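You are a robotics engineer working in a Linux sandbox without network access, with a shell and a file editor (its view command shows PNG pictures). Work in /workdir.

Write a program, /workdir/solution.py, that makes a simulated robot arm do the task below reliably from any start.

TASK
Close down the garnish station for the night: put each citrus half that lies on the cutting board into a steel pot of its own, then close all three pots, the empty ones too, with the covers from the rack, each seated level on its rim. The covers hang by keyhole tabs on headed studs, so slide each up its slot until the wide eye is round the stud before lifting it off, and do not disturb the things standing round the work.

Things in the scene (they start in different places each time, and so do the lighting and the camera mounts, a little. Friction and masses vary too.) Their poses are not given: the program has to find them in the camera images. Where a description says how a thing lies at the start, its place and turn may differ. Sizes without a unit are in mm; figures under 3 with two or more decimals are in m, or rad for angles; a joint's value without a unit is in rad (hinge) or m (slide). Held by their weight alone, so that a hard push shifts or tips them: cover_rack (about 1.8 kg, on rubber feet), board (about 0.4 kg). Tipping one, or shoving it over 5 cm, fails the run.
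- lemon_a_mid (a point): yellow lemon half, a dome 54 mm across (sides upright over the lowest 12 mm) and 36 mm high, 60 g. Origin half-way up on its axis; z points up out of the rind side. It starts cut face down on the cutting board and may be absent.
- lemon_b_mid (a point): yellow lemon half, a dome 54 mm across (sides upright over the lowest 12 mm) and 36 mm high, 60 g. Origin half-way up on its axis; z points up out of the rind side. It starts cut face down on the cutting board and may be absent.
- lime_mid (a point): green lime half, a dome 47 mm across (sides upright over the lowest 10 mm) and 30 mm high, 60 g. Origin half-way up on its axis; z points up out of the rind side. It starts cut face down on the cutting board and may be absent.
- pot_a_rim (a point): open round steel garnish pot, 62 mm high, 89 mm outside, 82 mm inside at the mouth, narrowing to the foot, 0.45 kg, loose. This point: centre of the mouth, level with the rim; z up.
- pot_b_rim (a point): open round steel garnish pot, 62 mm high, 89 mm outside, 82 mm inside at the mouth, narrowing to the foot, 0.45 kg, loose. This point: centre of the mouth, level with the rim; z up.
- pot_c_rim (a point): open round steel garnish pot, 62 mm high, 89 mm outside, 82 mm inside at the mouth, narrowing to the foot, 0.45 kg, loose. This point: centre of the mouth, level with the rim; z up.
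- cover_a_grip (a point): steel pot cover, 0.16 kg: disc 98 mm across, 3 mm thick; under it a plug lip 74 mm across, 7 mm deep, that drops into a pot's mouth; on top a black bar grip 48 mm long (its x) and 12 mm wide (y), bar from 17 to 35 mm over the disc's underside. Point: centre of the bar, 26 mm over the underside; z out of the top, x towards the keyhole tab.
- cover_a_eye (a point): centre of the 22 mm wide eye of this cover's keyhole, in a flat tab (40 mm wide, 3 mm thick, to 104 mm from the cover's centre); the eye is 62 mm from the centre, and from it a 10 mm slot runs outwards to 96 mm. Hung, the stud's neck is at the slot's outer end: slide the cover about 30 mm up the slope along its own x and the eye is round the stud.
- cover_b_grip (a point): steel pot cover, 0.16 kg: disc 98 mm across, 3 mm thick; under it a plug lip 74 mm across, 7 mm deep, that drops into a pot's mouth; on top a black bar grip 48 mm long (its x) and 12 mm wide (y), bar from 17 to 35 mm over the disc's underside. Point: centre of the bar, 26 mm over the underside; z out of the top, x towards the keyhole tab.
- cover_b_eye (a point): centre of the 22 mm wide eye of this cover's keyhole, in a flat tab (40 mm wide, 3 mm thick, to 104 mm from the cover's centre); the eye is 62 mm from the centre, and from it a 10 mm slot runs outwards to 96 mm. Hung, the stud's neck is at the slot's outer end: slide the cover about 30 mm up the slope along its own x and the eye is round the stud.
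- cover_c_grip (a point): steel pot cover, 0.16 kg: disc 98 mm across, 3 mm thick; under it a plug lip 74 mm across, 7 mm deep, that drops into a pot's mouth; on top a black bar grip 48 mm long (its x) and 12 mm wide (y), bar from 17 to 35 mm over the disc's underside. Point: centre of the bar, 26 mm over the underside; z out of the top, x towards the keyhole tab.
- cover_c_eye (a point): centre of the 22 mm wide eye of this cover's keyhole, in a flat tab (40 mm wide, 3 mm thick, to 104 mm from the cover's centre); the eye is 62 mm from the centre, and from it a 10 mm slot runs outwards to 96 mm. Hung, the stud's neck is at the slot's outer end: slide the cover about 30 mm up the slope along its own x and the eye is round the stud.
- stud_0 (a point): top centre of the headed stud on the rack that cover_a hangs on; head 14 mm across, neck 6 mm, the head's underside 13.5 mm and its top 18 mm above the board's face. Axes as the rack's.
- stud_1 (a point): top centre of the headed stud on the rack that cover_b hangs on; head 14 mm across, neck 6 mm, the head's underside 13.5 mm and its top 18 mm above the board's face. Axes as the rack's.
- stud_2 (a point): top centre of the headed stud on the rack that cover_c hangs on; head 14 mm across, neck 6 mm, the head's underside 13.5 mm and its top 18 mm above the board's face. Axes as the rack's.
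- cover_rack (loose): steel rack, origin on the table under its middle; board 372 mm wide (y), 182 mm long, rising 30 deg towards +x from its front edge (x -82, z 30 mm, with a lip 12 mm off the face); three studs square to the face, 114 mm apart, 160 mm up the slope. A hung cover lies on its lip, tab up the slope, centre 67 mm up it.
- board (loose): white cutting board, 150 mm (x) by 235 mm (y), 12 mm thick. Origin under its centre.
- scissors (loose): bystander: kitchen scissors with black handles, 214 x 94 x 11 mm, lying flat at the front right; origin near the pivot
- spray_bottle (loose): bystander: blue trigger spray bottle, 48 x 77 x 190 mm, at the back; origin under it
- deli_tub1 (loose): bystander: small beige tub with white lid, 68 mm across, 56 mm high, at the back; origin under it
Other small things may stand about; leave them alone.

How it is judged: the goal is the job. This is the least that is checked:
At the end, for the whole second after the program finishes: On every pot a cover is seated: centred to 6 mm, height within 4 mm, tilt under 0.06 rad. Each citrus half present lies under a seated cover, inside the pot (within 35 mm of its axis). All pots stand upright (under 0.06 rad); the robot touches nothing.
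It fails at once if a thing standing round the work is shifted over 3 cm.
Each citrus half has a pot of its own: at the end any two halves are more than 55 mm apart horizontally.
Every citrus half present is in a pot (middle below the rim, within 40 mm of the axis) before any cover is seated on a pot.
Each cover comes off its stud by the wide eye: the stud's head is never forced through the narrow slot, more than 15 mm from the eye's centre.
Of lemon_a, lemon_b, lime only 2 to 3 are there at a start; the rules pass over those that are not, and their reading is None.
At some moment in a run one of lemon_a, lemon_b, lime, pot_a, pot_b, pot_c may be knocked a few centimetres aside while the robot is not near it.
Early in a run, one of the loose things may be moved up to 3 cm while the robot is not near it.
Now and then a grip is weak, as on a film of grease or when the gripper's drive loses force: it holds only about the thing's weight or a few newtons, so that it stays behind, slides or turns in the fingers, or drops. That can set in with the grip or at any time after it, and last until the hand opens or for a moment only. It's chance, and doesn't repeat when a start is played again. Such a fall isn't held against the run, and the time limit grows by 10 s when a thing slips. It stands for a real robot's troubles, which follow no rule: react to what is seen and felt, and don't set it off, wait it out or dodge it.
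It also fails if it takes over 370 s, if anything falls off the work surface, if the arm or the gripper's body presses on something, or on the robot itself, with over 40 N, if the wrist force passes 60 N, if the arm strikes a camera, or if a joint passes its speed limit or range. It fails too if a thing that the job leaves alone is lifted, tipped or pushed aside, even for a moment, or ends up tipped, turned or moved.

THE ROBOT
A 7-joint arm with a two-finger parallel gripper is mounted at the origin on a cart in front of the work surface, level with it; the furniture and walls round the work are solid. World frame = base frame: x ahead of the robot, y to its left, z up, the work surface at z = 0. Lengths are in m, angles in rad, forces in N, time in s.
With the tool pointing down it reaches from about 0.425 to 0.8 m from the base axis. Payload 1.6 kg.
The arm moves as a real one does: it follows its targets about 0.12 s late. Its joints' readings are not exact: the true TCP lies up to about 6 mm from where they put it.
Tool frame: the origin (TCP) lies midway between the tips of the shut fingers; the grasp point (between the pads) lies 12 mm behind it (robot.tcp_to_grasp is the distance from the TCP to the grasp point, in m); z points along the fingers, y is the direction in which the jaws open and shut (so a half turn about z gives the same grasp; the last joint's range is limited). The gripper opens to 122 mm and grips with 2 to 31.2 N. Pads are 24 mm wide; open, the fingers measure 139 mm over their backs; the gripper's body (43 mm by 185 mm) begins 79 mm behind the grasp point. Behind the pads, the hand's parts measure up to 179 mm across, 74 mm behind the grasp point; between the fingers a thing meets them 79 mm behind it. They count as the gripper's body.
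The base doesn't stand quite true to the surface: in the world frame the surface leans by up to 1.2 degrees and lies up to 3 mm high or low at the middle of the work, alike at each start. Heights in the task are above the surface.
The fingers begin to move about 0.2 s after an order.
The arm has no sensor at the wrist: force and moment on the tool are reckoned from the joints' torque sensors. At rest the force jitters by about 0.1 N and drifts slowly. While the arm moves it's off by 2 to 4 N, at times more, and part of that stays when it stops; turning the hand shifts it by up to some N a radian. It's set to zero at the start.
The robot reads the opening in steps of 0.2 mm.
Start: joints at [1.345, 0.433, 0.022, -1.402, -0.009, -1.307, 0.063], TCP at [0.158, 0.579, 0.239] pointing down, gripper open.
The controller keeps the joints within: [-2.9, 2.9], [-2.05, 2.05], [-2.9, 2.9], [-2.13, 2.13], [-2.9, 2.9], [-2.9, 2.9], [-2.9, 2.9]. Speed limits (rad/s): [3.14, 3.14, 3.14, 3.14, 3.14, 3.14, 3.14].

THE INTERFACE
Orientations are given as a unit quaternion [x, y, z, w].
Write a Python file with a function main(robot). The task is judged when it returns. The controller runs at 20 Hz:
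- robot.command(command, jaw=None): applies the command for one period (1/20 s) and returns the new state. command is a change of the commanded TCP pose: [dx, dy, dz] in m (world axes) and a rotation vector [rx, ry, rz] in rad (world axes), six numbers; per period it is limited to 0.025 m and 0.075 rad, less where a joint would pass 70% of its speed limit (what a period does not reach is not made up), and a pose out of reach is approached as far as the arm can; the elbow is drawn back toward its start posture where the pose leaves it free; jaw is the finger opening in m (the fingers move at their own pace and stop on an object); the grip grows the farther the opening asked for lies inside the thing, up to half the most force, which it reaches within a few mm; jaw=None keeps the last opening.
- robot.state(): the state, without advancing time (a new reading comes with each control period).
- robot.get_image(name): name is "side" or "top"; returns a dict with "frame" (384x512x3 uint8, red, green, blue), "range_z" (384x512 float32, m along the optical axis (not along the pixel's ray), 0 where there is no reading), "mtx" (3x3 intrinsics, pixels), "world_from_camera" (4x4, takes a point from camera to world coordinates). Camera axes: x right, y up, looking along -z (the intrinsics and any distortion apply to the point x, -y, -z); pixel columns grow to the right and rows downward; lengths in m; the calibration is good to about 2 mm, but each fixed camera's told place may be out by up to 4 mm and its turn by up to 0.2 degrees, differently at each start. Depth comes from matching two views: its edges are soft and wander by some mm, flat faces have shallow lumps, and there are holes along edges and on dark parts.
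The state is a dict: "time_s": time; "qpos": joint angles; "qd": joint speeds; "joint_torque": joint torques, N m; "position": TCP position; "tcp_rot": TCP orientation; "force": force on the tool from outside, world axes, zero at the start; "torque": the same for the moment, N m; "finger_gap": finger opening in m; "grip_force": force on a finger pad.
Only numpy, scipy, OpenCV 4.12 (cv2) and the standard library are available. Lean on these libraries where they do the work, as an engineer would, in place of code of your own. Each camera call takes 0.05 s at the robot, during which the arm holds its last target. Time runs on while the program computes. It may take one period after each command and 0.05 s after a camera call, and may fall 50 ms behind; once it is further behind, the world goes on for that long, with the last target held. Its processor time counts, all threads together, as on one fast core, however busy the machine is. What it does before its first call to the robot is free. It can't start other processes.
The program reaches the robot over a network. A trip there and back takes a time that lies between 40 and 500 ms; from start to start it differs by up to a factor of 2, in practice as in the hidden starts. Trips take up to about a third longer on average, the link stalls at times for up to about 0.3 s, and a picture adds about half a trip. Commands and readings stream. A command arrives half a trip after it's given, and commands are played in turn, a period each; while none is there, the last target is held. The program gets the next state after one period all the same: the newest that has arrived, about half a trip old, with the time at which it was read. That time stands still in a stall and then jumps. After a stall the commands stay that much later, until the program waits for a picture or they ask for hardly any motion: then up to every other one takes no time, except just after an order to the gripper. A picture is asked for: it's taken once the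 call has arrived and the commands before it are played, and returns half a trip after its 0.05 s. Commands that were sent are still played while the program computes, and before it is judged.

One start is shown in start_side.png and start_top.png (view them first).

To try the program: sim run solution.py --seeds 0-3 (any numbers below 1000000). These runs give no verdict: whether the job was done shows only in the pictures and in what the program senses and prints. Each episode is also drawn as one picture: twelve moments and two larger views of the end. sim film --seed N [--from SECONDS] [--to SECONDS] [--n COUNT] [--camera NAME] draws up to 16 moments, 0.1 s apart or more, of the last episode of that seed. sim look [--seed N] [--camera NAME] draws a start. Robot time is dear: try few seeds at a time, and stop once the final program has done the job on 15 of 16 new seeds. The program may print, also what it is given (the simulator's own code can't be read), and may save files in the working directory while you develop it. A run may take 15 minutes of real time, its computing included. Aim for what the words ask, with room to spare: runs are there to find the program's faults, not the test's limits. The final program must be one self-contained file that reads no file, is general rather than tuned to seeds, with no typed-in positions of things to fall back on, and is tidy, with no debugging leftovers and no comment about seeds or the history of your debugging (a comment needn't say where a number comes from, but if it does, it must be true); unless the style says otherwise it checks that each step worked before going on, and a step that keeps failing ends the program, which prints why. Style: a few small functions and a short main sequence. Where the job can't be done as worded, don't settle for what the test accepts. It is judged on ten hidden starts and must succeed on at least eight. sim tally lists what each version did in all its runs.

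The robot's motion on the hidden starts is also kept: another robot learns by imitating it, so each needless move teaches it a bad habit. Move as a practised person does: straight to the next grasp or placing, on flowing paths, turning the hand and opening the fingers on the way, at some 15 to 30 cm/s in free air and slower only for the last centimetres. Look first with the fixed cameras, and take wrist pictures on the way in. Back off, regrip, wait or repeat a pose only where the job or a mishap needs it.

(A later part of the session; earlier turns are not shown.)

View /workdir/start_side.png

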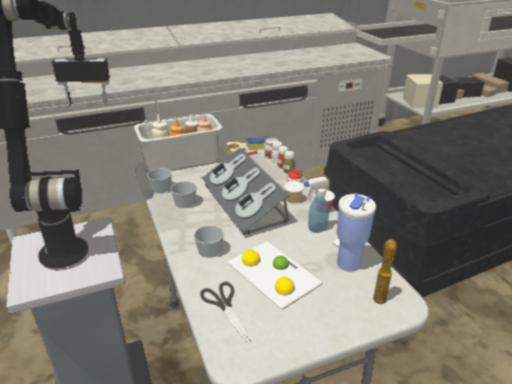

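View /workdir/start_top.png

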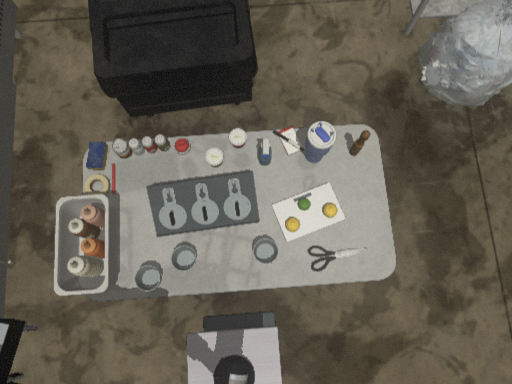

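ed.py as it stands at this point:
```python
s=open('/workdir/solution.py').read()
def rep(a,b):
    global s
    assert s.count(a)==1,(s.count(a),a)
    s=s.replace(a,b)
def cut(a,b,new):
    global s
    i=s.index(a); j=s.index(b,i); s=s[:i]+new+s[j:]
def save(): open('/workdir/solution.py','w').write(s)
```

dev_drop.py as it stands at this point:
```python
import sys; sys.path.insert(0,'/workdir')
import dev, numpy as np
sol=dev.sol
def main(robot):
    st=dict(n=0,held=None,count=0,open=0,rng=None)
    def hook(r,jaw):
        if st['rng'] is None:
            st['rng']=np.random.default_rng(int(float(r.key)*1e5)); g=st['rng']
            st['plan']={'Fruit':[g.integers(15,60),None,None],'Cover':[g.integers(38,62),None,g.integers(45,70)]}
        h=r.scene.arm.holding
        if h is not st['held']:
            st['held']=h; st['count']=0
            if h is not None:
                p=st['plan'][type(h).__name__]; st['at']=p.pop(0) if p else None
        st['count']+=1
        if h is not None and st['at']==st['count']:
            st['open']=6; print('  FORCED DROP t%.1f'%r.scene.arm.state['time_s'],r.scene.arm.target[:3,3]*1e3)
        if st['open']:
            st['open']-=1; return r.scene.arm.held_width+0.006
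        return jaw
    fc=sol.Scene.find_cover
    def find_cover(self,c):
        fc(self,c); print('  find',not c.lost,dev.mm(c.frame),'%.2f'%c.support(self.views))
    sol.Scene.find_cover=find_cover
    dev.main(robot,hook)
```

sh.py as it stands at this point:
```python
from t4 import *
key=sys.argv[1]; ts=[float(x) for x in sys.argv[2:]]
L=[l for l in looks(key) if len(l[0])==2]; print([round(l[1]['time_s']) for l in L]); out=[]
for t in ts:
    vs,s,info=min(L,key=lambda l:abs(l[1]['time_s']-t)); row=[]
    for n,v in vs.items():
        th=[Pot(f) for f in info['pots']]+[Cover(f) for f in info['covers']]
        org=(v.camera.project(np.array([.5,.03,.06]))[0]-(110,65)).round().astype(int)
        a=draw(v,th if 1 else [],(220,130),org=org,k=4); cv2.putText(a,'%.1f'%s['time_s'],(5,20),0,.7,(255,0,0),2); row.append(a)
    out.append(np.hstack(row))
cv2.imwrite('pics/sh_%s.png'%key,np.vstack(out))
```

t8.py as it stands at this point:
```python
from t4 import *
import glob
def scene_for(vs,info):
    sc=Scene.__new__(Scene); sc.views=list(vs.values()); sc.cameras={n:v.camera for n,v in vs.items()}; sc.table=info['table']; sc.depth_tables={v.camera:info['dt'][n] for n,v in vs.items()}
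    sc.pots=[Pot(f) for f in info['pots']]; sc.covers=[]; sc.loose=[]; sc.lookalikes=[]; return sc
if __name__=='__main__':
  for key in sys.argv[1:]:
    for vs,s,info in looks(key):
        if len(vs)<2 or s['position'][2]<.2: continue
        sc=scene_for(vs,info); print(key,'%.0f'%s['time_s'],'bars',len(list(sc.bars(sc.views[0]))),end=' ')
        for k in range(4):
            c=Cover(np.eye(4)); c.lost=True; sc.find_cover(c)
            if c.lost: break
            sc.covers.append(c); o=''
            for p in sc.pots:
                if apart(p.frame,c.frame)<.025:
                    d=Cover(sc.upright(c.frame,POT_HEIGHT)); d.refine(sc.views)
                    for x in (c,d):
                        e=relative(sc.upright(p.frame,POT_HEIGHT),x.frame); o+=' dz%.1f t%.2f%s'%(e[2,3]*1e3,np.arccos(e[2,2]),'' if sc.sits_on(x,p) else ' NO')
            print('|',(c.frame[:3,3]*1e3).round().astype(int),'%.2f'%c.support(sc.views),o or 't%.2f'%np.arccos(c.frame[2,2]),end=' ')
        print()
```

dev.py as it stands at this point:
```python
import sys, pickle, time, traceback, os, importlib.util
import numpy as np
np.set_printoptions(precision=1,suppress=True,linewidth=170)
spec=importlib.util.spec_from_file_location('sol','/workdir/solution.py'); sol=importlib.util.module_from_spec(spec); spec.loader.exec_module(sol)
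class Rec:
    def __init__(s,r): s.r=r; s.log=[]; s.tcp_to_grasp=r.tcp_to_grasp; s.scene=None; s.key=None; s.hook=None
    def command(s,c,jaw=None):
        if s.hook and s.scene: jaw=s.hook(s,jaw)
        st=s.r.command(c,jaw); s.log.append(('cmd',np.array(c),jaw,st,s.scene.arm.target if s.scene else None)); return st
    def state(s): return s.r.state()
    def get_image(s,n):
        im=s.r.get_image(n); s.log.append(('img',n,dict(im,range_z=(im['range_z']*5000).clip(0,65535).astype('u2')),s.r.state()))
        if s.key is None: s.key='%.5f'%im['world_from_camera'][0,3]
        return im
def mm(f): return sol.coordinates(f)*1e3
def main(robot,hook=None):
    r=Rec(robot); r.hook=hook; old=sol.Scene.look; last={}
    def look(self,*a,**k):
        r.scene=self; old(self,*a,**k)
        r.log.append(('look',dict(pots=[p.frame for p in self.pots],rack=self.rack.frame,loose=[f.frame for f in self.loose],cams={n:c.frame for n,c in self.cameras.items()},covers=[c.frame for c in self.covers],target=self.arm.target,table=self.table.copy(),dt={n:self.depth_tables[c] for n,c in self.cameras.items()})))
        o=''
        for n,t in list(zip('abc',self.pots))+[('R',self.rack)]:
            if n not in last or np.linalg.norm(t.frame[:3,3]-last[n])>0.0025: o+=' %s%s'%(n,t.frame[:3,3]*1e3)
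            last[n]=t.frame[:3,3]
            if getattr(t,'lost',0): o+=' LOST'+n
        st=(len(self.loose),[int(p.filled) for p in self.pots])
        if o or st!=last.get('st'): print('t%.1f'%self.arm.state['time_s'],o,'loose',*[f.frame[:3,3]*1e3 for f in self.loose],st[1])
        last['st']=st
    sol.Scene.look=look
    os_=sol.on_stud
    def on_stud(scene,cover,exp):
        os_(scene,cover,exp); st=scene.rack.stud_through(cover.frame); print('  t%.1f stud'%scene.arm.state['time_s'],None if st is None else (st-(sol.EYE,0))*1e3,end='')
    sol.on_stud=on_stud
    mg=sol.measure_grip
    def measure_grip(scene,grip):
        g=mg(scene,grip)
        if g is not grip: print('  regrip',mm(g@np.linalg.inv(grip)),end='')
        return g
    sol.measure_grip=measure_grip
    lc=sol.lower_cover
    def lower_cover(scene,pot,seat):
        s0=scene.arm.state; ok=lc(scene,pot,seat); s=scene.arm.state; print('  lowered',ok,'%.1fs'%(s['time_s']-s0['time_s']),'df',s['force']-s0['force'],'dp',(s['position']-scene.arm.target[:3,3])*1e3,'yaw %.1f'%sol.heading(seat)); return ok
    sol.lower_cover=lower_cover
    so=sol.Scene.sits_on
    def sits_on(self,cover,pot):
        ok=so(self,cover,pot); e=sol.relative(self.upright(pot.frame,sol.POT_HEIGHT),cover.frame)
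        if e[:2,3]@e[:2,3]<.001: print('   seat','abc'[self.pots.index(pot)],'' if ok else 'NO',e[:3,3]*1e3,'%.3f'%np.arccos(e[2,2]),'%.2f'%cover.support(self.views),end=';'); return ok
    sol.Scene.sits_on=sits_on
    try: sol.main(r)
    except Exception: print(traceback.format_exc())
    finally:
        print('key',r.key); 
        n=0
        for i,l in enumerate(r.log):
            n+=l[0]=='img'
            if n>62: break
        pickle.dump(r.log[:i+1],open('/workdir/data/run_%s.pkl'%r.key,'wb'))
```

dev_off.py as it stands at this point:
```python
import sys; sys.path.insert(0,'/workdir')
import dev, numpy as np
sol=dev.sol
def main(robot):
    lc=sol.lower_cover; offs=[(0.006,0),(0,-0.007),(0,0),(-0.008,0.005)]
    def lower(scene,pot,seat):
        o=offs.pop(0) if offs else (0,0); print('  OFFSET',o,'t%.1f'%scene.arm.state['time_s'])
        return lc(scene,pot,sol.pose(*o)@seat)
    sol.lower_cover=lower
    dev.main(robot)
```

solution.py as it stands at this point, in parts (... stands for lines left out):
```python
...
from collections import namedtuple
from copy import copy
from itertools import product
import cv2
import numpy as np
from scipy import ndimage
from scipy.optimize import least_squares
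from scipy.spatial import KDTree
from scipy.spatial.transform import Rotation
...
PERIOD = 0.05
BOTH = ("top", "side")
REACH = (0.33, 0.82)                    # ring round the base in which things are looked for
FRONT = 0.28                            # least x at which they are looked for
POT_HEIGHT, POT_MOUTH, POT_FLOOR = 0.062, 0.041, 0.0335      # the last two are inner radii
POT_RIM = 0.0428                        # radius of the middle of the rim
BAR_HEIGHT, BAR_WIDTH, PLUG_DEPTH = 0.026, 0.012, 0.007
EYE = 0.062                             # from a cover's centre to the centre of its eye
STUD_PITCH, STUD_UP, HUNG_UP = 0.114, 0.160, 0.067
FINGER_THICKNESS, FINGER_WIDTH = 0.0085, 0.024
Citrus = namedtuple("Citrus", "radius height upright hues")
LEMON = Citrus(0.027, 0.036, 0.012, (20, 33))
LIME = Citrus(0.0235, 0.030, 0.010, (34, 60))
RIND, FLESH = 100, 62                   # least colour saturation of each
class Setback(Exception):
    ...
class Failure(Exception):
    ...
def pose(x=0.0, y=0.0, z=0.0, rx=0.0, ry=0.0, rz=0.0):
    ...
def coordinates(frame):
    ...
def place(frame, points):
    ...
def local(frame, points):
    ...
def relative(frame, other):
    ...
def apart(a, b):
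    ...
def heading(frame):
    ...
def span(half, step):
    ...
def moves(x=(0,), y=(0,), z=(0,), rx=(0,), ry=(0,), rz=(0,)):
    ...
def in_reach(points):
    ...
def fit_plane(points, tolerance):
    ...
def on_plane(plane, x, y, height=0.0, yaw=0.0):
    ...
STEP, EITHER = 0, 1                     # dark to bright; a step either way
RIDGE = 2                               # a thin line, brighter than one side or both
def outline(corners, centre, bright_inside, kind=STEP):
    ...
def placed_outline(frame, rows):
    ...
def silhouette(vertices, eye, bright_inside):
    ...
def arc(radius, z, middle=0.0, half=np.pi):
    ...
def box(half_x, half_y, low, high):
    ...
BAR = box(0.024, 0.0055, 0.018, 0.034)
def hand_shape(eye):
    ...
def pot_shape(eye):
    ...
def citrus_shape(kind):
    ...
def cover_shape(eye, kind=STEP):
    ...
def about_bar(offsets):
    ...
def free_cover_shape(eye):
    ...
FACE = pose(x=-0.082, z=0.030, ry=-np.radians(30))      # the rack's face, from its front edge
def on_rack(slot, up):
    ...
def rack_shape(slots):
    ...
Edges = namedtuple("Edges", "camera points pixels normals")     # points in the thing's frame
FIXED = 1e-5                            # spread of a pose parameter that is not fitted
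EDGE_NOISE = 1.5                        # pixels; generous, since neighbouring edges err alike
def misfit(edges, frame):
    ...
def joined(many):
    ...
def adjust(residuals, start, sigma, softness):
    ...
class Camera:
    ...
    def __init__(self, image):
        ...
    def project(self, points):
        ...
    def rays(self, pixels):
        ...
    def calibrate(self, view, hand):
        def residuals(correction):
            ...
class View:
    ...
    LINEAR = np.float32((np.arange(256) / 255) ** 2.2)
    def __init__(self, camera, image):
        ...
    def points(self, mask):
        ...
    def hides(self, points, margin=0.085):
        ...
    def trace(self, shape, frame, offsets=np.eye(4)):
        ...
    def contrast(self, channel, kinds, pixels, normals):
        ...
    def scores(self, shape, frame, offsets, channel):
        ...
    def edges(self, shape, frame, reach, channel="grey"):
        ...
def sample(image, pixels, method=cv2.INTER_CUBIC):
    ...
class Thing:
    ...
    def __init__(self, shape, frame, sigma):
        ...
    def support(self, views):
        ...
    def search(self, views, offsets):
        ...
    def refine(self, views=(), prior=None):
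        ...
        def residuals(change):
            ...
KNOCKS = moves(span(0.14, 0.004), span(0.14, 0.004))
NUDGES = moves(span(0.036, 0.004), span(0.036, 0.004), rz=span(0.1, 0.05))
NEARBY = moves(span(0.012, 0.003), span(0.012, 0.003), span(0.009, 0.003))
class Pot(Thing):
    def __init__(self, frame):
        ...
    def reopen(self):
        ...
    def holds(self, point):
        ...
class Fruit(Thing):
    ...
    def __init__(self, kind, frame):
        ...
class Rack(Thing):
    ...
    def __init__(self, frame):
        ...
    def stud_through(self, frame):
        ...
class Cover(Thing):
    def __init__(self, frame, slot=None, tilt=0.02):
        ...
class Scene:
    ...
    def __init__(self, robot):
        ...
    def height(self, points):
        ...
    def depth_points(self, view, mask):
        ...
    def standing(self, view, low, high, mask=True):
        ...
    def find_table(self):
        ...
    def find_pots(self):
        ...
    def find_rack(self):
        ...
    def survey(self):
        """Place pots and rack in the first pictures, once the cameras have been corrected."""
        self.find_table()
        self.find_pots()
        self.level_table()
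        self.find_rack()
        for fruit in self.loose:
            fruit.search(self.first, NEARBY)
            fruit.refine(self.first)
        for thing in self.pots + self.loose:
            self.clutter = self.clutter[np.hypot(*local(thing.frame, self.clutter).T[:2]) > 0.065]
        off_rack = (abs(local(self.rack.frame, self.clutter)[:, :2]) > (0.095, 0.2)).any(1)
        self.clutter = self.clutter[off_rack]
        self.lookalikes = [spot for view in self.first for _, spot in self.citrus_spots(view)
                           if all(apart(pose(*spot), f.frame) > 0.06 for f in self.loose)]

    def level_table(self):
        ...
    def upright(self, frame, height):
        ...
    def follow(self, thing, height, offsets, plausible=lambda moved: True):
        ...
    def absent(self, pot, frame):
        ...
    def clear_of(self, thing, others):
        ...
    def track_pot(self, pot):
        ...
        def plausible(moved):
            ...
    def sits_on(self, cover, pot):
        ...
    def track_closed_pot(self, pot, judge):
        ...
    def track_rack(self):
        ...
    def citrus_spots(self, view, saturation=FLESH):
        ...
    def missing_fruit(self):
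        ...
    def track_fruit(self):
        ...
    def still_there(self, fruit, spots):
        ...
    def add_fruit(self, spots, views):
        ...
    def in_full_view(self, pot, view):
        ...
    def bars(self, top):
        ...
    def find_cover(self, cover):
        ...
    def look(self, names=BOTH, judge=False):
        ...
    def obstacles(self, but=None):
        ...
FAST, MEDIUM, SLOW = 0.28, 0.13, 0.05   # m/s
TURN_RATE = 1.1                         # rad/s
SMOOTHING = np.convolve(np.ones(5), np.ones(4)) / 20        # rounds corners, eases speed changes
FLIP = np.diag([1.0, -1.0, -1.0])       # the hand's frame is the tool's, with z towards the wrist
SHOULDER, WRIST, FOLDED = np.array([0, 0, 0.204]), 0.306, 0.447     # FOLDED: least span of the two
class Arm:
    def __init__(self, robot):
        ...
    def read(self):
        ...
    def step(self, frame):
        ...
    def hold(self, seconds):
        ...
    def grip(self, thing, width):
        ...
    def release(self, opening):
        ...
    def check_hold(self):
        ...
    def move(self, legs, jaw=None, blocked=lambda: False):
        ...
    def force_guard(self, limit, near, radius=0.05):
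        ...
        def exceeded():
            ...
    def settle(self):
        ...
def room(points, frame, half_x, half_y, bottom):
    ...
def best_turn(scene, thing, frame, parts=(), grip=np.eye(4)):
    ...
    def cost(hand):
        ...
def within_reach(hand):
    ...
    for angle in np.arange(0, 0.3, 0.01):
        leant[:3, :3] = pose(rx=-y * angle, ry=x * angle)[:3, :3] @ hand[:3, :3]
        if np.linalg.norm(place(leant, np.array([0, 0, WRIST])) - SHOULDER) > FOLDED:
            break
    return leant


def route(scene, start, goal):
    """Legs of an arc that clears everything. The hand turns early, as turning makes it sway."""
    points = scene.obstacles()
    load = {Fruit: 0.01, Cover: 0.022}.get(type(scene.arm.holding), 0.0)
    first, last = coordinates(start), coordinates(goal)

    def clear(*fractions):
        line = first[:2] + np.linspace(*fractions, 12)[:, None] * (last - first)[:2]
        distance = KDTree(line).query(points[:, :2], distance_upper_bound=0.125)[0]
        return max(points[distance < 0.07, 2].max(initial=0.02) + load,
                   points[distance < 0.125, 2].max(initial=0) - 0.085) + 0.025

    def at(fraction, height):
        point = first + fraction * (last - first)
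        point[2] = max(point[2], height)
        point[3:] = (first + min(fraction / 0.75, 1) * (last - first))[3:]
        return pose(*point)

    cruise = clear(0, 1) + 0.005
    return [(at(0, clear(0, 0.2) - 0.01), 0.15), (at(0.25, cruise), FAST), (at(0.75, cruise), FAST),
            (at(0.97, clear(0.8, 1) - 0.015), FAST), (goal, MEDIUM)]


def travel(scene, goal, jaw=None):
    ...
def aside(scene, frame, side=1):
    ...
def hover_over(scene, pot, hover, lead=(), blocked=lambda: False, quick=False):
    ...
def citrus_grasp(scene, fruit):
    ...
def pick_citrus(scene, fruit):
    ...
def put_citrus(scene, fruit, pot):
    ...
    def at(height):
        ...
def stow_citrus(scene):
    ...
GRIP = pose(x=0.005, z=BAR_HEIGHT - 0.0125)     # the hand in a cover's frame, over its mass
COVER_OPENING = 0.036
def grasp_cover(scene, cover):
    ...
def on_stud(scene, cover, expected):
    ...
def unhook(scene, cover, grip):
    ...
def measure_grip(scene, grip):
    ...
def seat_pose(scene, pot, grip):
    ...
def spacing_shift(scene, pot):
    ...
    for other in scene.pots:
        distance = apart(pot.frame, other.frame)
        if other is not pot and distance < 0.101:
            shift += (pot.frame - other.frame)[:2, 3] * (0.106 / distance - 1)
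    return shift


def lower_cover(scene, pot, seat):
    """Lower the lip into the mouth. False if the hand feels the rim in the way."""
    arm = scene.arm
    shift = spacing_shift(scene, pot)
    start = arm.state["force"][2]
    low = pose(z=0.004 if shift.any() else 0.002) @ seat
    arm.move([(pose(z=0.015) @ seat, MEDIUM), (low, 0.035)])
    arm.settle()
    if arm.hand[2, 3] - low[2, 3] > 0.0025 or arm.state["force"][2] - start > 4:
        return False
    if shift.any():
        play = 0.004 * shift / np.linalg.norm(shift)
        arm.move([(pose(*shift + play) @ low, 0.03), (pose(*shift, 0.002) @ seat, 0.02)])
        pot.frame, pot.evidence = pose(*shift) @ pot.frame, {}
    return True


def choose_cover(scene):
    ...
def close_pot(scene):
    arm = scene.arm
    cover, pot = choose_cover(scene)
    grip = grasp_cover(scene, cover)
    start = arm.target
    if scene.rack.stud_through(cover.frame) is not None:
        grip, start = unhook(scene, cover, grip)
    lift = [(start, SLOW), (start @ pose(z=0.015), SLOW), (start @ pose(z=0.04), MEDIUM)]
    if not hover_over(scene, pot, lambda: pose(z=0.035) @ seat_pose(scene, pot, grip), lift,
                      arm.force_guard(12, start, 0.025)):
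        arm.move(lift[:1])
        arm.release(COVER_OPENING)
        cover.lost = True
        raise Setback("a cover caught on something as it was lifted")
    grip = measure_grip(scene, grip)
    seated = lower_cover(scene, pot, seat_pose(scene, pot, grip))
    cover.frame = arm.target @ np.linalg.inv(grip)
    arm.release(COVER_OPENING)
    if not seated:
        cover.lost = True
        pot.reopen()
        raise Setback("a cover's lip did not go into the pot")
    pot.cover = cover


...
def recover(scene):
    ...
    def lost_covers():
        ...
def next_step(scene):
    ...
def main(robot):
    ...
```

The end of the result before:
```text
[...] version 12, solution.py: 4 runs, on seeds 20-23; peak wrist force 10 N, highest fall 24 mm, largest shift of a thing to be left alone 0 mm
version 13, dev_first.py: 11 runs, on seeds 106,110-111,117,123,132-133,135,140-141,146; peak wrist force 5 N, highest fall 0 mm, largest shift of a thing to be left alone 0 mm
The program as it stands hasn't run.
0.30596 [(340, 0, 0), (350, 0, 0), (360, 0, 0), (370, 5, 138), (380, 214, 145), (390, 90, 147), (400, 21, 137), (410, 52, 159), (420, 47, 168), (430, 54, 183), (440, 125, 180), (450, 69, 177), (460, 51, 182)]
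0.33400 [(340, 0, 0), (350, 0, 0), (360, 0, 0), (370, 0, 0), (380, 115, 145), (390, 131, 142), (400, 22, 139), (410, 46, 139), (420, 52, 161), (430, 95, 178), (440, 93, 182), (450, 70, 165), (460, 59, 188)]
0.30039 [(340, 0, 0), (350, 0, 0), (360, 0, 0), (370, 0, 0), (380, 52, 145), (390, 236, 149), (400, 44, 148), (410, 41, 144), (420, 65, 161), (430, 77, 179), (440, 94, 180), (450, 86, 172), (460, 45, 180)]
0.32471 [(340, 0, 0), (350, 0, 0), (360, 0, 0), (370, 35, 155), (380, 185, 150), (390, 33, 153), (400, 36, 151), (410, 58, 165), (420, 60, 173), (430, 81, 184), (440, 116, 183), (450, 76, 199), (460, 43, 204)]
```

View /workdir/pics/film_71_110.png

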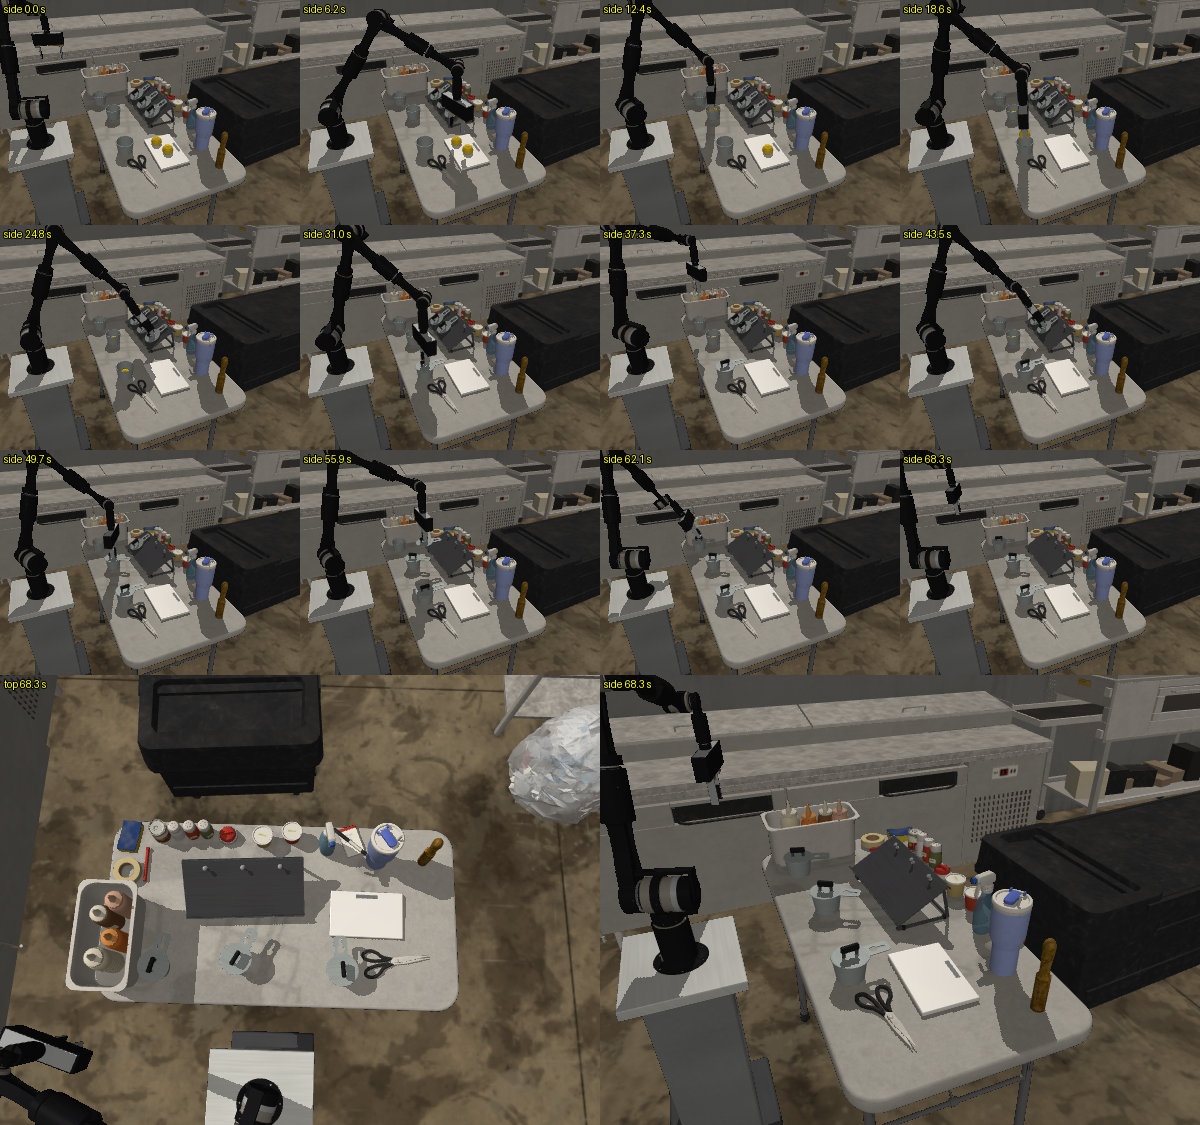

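```bash
cd /workdir && cat > e34.py <<'E'
from ed import *
rep('''def route(scene, start, goal):''','''def sidestep(scene, frame):
    """A pose, moved out from under anything that a carried cover would clip above it."""
    offsets = frame[:2, 3] - scene.clutter[scene.clutter[:, 2] > frame[2, 3], :2]
    distances = np.linalg.norm(offsets, axis=1)
    if not isinstance(scene.arm.holding, Cover) or not (distances < 0.07).any():
        return frame
    away = offsets[distances < 0.07].mean(0)
    return pose(*away / np.linalg.norm(away) * (0.07 - distances.min())) @ frame


def route(scene, start, goal):''')
rep('''    first, last = coordinates(start), coordinates(goal)
''','''    first, last = coordinates(sidestep(scene, start)), coordinates(sidestep(scene, goal))
''')
rep("FAST), (goal, MEDIUM)]","FAST), (at(1, 0), MEDIUM), (goal, MEDIUM)]")
rep('''            self.clutter = self.clutter[np.hypot(*local(thing.frame, self.clutter).T[:2]) > 0.065]
''','''            x, y, z = local(thing.frame, self.clutter).T
            self.clutter = self.clutter[(np.hypot(x, y) > 0.065) | (z > 0.05)]
''')
cut('''def lower_cover(''','''    if shift.any():
        play''','''def lower_cover(scene, pot, seat, speed):
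    """Lower the lip into the mouth. False if the hand feels the rim in the way."""
    arm = scene.arm
    shift = spacing_shift(scene, pot)
    start = arm.state["force"][2]
    low = pose(z=0.004 if shift.any() else 0.002) @ seat
    free = arm.move([(pose(z=0.015) @ seat, 4 * speed), (low, speed)],
                    blocked=lambda: arm.state["force"][2] - start > 8)
    arm.settle()
    short = arm.hand[2, 3] - arm.target[2, 3]
    if not free or short > 0.0025 or arm.state["force"][2] - start > 4:
        arm.move([(pose(z=max(short, 0)) @ arm.target, SLOW)])      # stop pressing
        return False
''')
rep('''    grip = measure_grip(scene, grip)
    seated = lower_cover(scene, pot, seat_pose(scene, pot, grip))
''','''    taken, grip = grip, measure_grip(scene, grip)
    speed = 0.035 if grip is taken else 0.01        # a grip that has slipped is less well known
    seated = lower_cover(scene, pot, seat_pose(scene, pot, grip), speed)
''')
save()
E
python e34.py; awk 'length>100{print FNR}' solution.py
sed -i 's/def lower_cover(scene,pot,seat):/def lower_cover(scene,pot,seat,v):/; s/ok=lc(scene,pot,seat)/ok=lc(scene,pot,seat,v)/' dev.py
sed -i 's/def lower(scene,pot,seat):/def lower(scene,pot,seat,v):/; s/@seat)/@seat,v)/' dev_off.py
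F='^ *t[0-9.]* *loose.*\[[01], [01], [01]\]$'
sim run dev.py --seeds 110 | grep -v "$F"; sim run dev_off.py --seeds 132 | grep -v "$F"; sim run dev_drop.py --seeds 141 | grep -v "$F"
```

```text
seed 110: ran (57.92 s, 3.14 s of it while the program computed)
  peaks (forces smoothed over 0.04 s; joint_speed as a share of its limit): {'wrist_N': 4.22, 'joint_speed': 0.49}
  printed:
    t5.8  a[ 392.1 -239.    59.9] b[419.5  87.   57.1] c[380.8 286.5  56.7] R[638.4  72.6  -8.7] loose [ 556.  -251.4   24. ] [ 582.  -332.8   23.6] [0, 0, 0]
      t25.0 stud [ 1.4 -0.8]  lowered True 1.2s df [-1.6  0.2  1.9] dp [1.2 2.2 0.9] yaw 0.1
      t34.1 stud [ 0.2 -3.3]  lowered True 1.2s df [-1.   1.2  0.4] dp [-0.2 -0.3  1. ] yaw 0.6
      t42.5 stud [ 0.3 -0.2]t46.0  LOSTc loose [1, 1, 0]
    t48.6  c[389.1 334.3  61.3] loose [1, 1, 0]
      lowered True 1.3s df [-0.4  0.8 -0.9] dp [0.2 0.  0.8] yaw -1.5
       seat a  [ 1.6  1.6 -0.6] 0.003 0.67;   seat b  [-0.5  0.6 -0.3] 0.003 0.66;   seat c  [-1.3 -1.2  0.7] 0.003 0.79;Done: the citrus is in the pots and all three covers are seated.
    key 0.30596
seed 110 drawn, picture: /workdir/pics/film_72_110.png
1 run
seed 132: ran (71.48 s, 4.54 s of it while the program computed)
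  peaks (forces smoothed over 0.04 s; joint_speed as a share of its limit): {'wrist_N': 9.03, 'joint_speed': 0.59}
  printed:
    t6.5  a[ 396.8 -180.1   60.4] b[386.5 116.4  60.7] c[371.6 307.5  58.6] R[577.3 109.4  -6.6] loose [ 539.1 -395.5   22.9] [ 581.1 -332.2   25.1] [ 497.6 -268.    26.1] [0, 0, 0]
    t12.3  c[373.2 304.8  60.7] R[578.  107.3  -5.1] loose [ 538.8 -395.7   23.2] [ 580.9 -332.6   25.6] [0, 0, 0]
      t37.3 stud [ 0.3 -2. ]  OFFSET (0.006, 0) t40.4
      lowered False 1.7s df [1.7 0.1 7.8] dp [ 3.1  1.  -1.1] yaw 0.2
    Setback: a cover's lip did not go into the pot.
    t45.5  LOSTa loose [1, 1, 1]
       seat a  [-0.4 -0.2 -2.6] 0.071 0.60;  t49.5 stud [ 3.8 -1.1]  OFFSET (0, -0.007) t53.0
      lowered False 1.9s df [-2.   2.1  9.6] dp [ 0.6  1.3 -0.1] yaw 1.3
    Setback: a cover's lip did not go into the pot.
       seat a  [-0.  -0.1  0.3] 0.004 0.60;t58.4  LOSTb loose [1, 1, 1]
       seat b  [-0.9  0.   0.5] 0.054 0.77;  t62.5 stud [ 0.4 -0.8]  OFFSET (0, 0) t65.2
      lowered True 1.4s df [-0.2 -1.  -0.2] dp [ 0.3 -0.4  0.8] yaw 0.2
       seat a  [-0.   0.   0.4] 0.004 0.58;   seat b  [-0.2 -0.8  0. ] 0.005 0.84;   seat c  [ 0.1 -0.5  0.5] 0.002 0.65;Done: the citrus is in the pots and all three covers are seated.
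    key 0.32471
seed 132 drawn, picture: /workdir/pics/film_73_132.png
1 run
seed 141: ran (85.91 s, 13.85 s of it while the program computed)
  peaks (forces smoothed over 0.04 s; joint_speed as a share of its limit): {'wrist_N': 25.78, 'joint_speed': 0.44}
  printed:
    t6.5  a[452.8 -59.6  59.2] b[385.7 237.8  60.2] c[464.3  57.1  58.9] R[652.4 108.7  -7.8] loose [ 507.6 -372.4   26.2] [ 510.  -258.2   25.9] [0, 0, 0]
    t11.0  b[385.7 235.8  62.1] loose [ 507.5 -372.6   26.5] [0, 0, 0]
      FORCED DROP t11.5 [464.5  55.9  66.4]
      t26.0 stud [ 0.9 -0.9]  FORCED DROP t27.5 [501.4 -48.  140.8]
    Setback: the thing slipped from the fingers.
      find True [ 467.   -54.6   65.7  156.  -142.1 -703.9] 0.82
       seat a NO [15.1  5.7  3.9] 0.222 0.82;  lowered True 1.3s df [0.  0.3 0.1] dp [-0.1 -1.2  0.8] yaw -0.7
      t45.6 stud [1.3 0.5]  FORCED DROP t46.8 [587.4  95.9 144. ]
    Setback: the thing slipped from the fingers.
       seat a  [ 0.5 -0.1 -1.5] 0.005 0.89;  find False [ 650.9  106.8   78.4  -21.9 -507.3  -79. ] 0.12
       seat a  [ 0.4 -0.3 -0.5] 0.002 0.83;  find False [ 650.9  106.8   78.4  -21.9 -507.3  -79. ] 0.12
    Setback: a cover cannot be found.
       seat a  [ 0.6 -0.  -0.5] 0.005 0.86;t58.9  b[440.  220.9  61.4] loose [1, 0, 1]
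      find False [ 650.9  106.8   78.4  -21.9 -507.3  -79. ] 0.10
      find False [ 650.9  106.8   78.4  -21.9 -507.3  -79. ] 0.11
    Setback: a cover cannot be found.
       seat a  [ 0.5 -0.5 -0.2] 0.003 0.84;  find False [ 650.9  106.8   78.4  -21.9 -507.3  -79. ] 0.13
      find False [ 650.9  106.8   78.4  -21.9 -507.3  -79. ] 0.11
    Setback: a cover cannot be found.
       seat a  [ 0.7 -0.1 -0.4] 0.002 0.84;  find False [ 650.9  106.8   78.4  -21.9 -507.3  -79. ] 0.13
      find False [ 650.9  106.8   78.4  -21.9 -507.3  -79. ] 0.10
    Setback: a cover cannot be found.
       seat a  [ 0.7 -0.  -0.5] 0.002 0.87;  find False [ 650.9  106.8   78.4  -21.9 -507.3  -79. ] 0.10
      find False [ 650.9  106.8   78.4  -21.9 -507.3  -79. ] 0.12
    Setback: a cover cannot be found.
    Gave up: again and again, a cover cannot be found.
    key 0.30836
seed 141 drawn, picture: /workdir/pics/film_74_141.png
1 run
```

```bash
cd /workdir && python sh.py 0.30836 50 55; cat > t22.py <<'E'
from t8 import *
np.set_printoptions(precision=0,suppress=True)
for vs,s,info in looks('0.30836'):
    if len(vs)==2 and 48<s['time_s']<60:
        sc=scene_for(vs,info); print(s['time_s'],[coordinates(b)*1e3 for b in sc.bars(sc.views[0])])
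E
python t22.py
```

View /workdir/pics/sh_0.30836.png

```text
[6, 11, 23, 29, 32, 36, 40, 50, 54, 58, 63, 66, 69, 73, 77, 80, 83]
50.3 [array([  707.,   214.,   107.,  -874.,   629., -1804.]), array([ 697.,  213.,   89., -629.,  108., 3052.]), array([ 637.,  223.,   59., -841.,   23., 2907.]), array([  573.,   399.,   123.,  -115.,   370., -2795.]), array([ 449.,  -60.,   55.,   37.,    9., 2543.]), array([ 383.,  167.,   -6.,   -9., -119., 2556.])]
54.4333 [array([  723.,   213.,    93.,  -195.,   184., -1687.]), array([ 698.,  213.,   87., -637.,  154., 3037.]), array([ 596., -430.,   -6.,   27., -283., 2719.]), array([ 637.,  224.,   56., -885.,    2., 2906.]), array([  603.,  -303.,    -6.,  -264.,  -133., -2204.]), array([  571.,   396.,   119.,  -340.,   208., -2809.]), array([  471.,    44.,    15.,   254.,   595., -2679.]), array([ 450.,  -61.,   54.,  -23.,   12., 2532.]), array([ 432.,  139.,    2.,  -60., -582., 2305.]), array([ 385.,  166.,   -5.,  -95., -104., 2534.]), array([ 334.,  411.,   -6.,   72., -155., 2032.])]
58.375 [array([  708.,   214.,   101.,  -885.,   610., -1791.]), array([ 698.,  212.,   88., -682.,  180., 3008.]), array([  570.,   399.,   124.,  -266.,   420., -2863.]), array([ 501.,  437.,  150., -419.,  238., 1485.]), array([ 450.,  -61.,   55.,  -47.,   35., 2518.])]
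```

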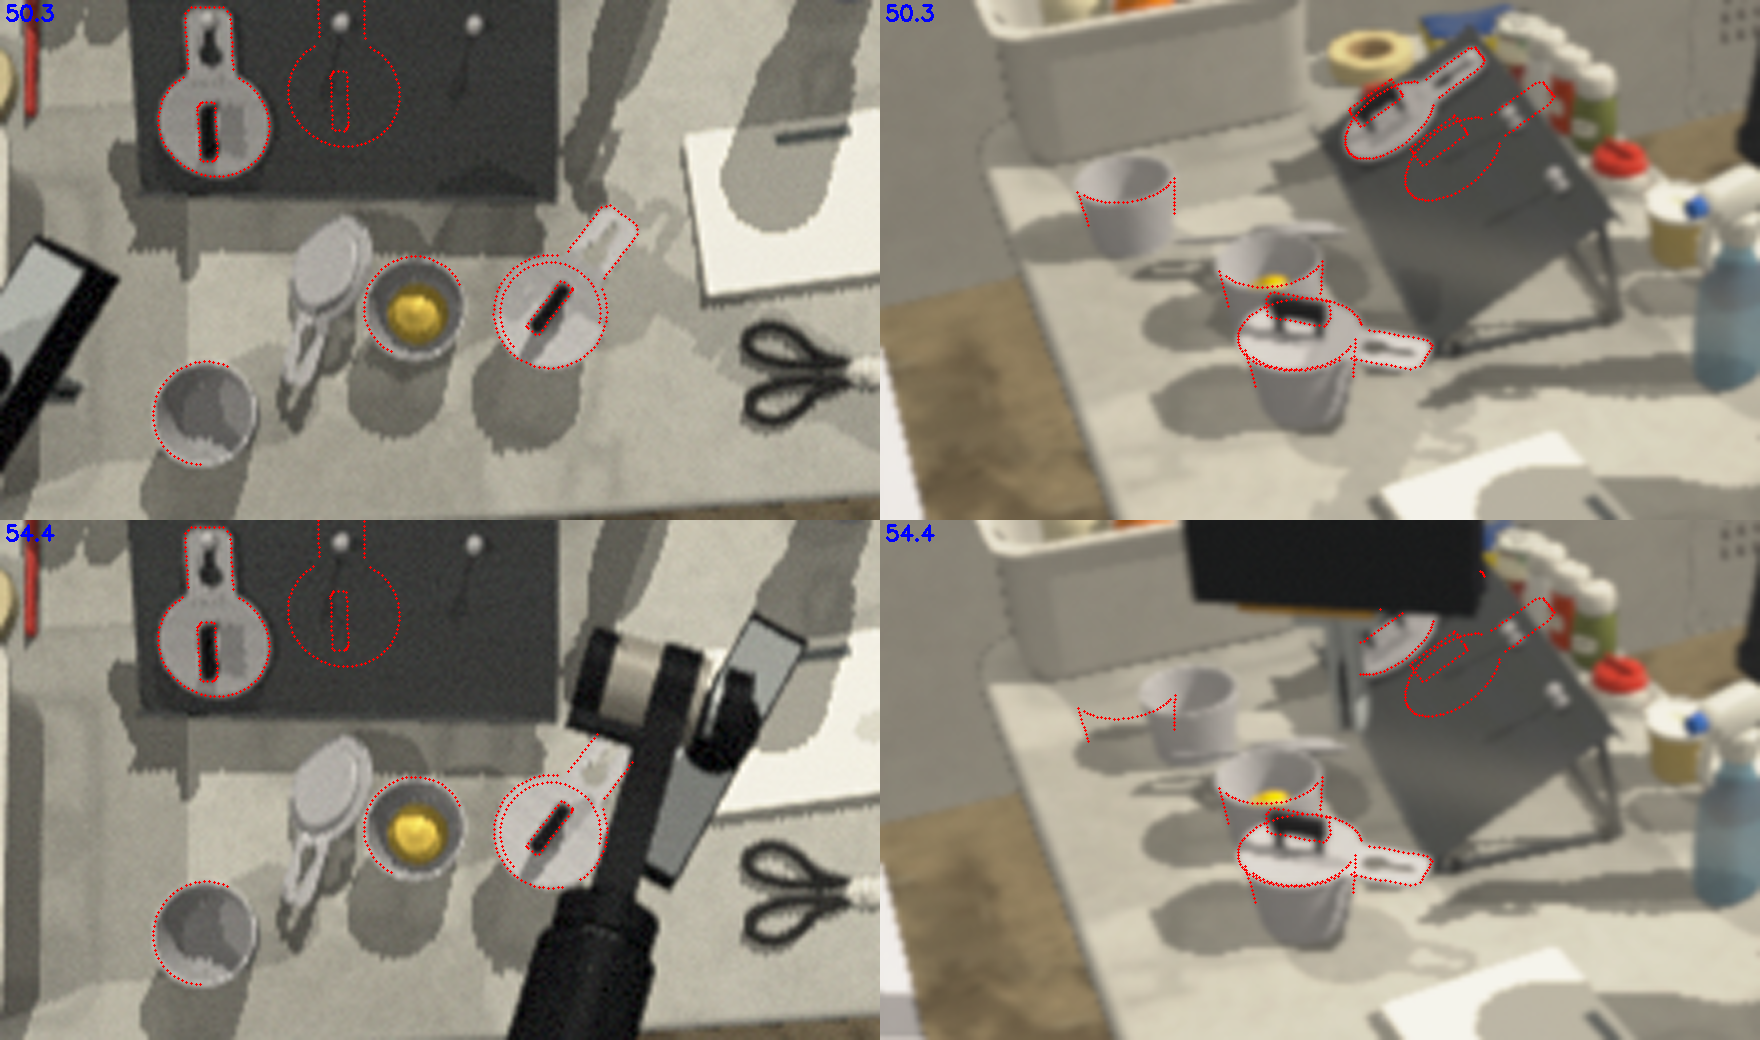

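```bash
cd /workdir && md5sum solution.py && sim run solution.py --seeds 24-31 | grep -v "printed:"
```

```text
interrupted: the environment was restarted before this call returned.
```

Call bash:
```json
{"restart": true}
```

```bash
cd /workdir; md5sum solution.py; python -c "import ast;ast.parse(open('solution.py').read());print('parses')"; grep -c sidestep solution.py; timeout 30 sim tally | tail -6; ls -lt pics | head -12; pgrep -af "sim run"
```

```text
85743abc0d20ce45aaf75b663b4ff920  solution.py
parses
2
version 11, solution.py: 4 runs, on seeds 16-19; peak wrist force 8 N, highest fall 19 mm, largest shift of a thing to be left alone 0 mm
version 12, solution.py: 4 runs, on seeds 20-23; peak wrist force 10 N, highest fall 24 mm, largest shift of a thing to be left alone 0 mm
version 13, dev_first.py: 11 runs, on seeds 106,110-111,117,123,132-133,135,140-141,146; peak wrist force 5 N, highest fall 0 mm, largest shift of a thing to be left alone 0 mm
version 14, dev.py: 1 runs, on seeds 110; peak wrist force 4 N, highest fall 25 mm, largest shift of a thing to be left alone 0 mm
version 15, dev_off.py: 1 runs, on seeds 132; peak wrist force 9 N, highest fall 19 mm, largest shift of a thing to be left alone 0 mm
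version 16, solution.py as it stands: 4 runs, on seeds 24-27; peak wrist force 0 N, highest fall 0 mm, largest shift of a thing to be left alone 0 mm
total 123584
-rw-r--r-- 1 agent agent 1916005 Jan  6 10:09 sh_0.30836.png
-rw-r--r-- 1 agent agent 1023765 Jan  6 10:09 film_74_141.png
-rw-r--r-- 1 agent agent 1079648 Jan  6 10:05 film_73_132.png
-rw-r--r-- 1 agent agent  966249 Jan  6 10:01 film_72_110.png
-rw-r--r-- 1 agent agent  535273 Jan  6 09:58 part_4_110.png
-rw-r--r-- 1 agent agent 2387352 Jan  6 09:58 p.png
-rw-r--r-- 1 agent agent  965150 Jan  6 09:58 film_71_110.png
-rw-r--r-- 1 agent agent 1091787 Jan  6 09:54 film_70_133.png
-rw-r--r-- 1 agent agent 1029224 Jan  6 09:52 film_69_117.png
-rw-r--r-- 1 agent agent  971850 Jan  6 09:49 film_68_140.png
-rw-r--r-- 1 agent agent  971112 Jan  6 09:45 film_67_140.png
```

```bash
cd /workdir; timeout 480 sim run solution.py --seeds 24-27 > final_a.txt 2>&1; cat final_a.txt; grep -n -i -E "seed|debug|pickle|open\(|print\(" solution.py
```

```text
seed 24: ran (72.8 s, 4.42 s of it while the program computed)
  peaks (forces smoothed over 0.04 s; joint_speed as a share of its limit): {'wrist_N': 4.09, 'joint_speed': 0.59}
  printed:
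    Setback: the thing slipped from the fingers.
    Done: the citrus is in the pots and all three covers are seated.
seed 25: ran (53.85 s, 3.52 s of it while the program computed)
  peaks (forces smoothed over 0.04 s; joint_speed as a share of its limit): {'wrist_N': 5.76, 'joint_speed': 0.4}
  printed:
    Done: the citrus is in the pots and all three covers are seated.
seed 26: ran (53.48 s, 2.48 s of it while the program computed)
  peaks (forces smoothed over 0.04 s; joint_speed as a share of its limit): {'wrist_N': 4.65, 'joint_speed': 0.44}
  printed:
    Done: the citrus is in the pots and all three covers are seated.
seed 27: ran (54.53 s, 2.8 s of it while the program computed)
  peaks (forces smoothed over 0.04 s; joint_speed as a share of its limit): {'wrist_N': 4.65, 'joint_speed': 0.45}
  printed:
    Setback: a cover did not follow the hand up its slot.
    Done: the citrus is in the pots and all three covers are seated.
seed 24 drawn, picture: /workdir/pics/film_82_24.png
seed 25 drawn, picture: /workdir/pics/film_82_25.png
seed 26 drawn, picture: /workdir/pics/film_82_26.png
seed 27 drawn, picture: /workdir/pics/film_82_27.png
4 run
410:    def reopen(self):
645:            pot.reopen()
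1171:            pot.reopen()                # its tab is over an open pot
1201:        pot.reopen()
1249:                    print("Done: the citrus is in the pots and all three covers are seated.")
1252:                print(f"Setback: {setback}.")
1258:        print(f"Gave up: {failure}.")
```

```bash
cd /workdir && timeout 340 sim run solution.py --seeds 28-31 > final_b.txt 2>&1; cat final_b.txt; python -c "
import cv2,numpy as np,re
fs=re.findall(r'picture: (\S+)',open('final_a.txt').read()+open('final_b.txt').read()); t=[]
for f in fs:
    a=cv2.imread(f); b=np.hstack([a[800:1020,60:480],a[800:1020,740:1040]]).copy(); cv2.putText(b,f[-6:-4],(4,20),0,.7,(0,0,255),2); t.append(cv2.resize(b,None,fx=1.3,fy=1.3))
cv2.imwrite('pics/ends.png',np.vstack([np.hstack(t[i:i+2]) for i in range(0,len(t)-1,2)]))"; timeout 20 sim tally | tail -2; md5sum solution.py
```

View /workdir/pics/ends.png

```text
seed 28: ran (50.32 s, 3.14 s of it while the program computed)
  peaks (forces smoothed over 0.04 s; joint_speed as a share of its limit): {'wrist_N': 5.96, 'joint_speed': 0.55}
  printed:
    Done: the citrus is in the pots and all three covers are seated.
seed 29: ran (66.5 s, 2.85 s of it while the program computed)
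  peaks (forces smoothed over 0.04 s; joint_speed as a share of its limit): {'wrist_N': 5.63, 'joint_speed': 0.54}
  printed:
    Done: the citrus is in the pots and all three covers are seated.
seed 30: ran (63.08 s, 3.52 s of it while the program computed)
  peaks (forces smoothed over 0.04 s; joint_speed as a share of its limit): {'wrist_N': 4.22, 'joint_speed': 0.41}
  printed:
    Done: the citrus is in the pots and all three covers are seated.
seed 31: ran (64.59 s, 3.99 s of it while the program computed)
  peaks (forces smoothed over 0.04 s; joint_speed as a share of its limit): {'wrist_N': 4.68, 'joint_speed': 0.5}
  printed:
    Done: the citrus is in the pots and all three covers are seated.
seed 28 drawn, picture: /workdir/pics/film_86_28.png
seed 29 drawn, picture: /workdir/pics/film_86_29.png
seed 30 drawn, picture: /workdir/pics/film_86_30.png
seed 31 drawn, picture: /workdir/pics/film_86_31.png
4 run
version 15, dev_off.py: 1 runs, on seeds 132; peak wrist force 9 N, highest fall 19 mm, largest shift of a thing to be left alone 0 mm
version 16, solution.py as it stands: 12 runs, on seeds 24-31; peak wrist force 6 N, highest fall 24 mm, largest shift of a thing to be left alone 0 mm
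85743abc0d20ce45aaf75b663b4ff920  solution.py
```

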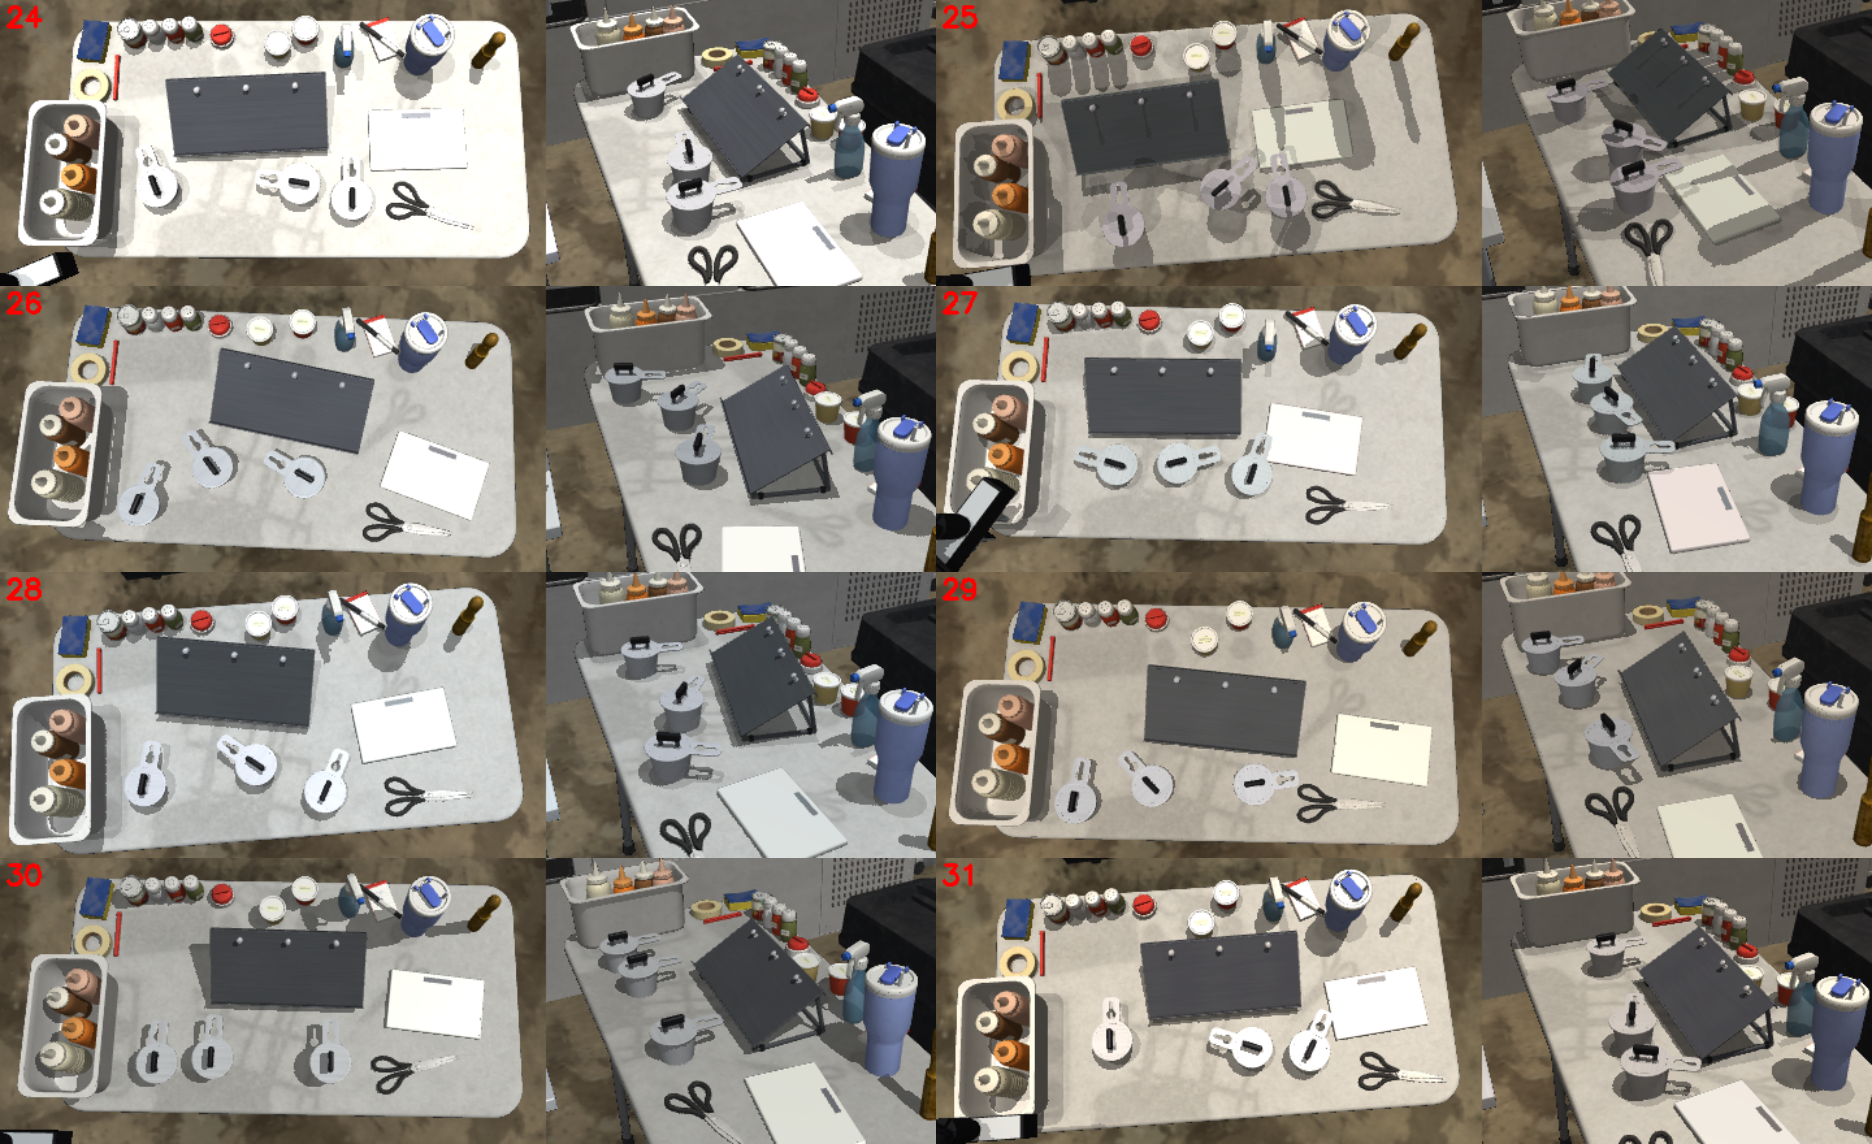

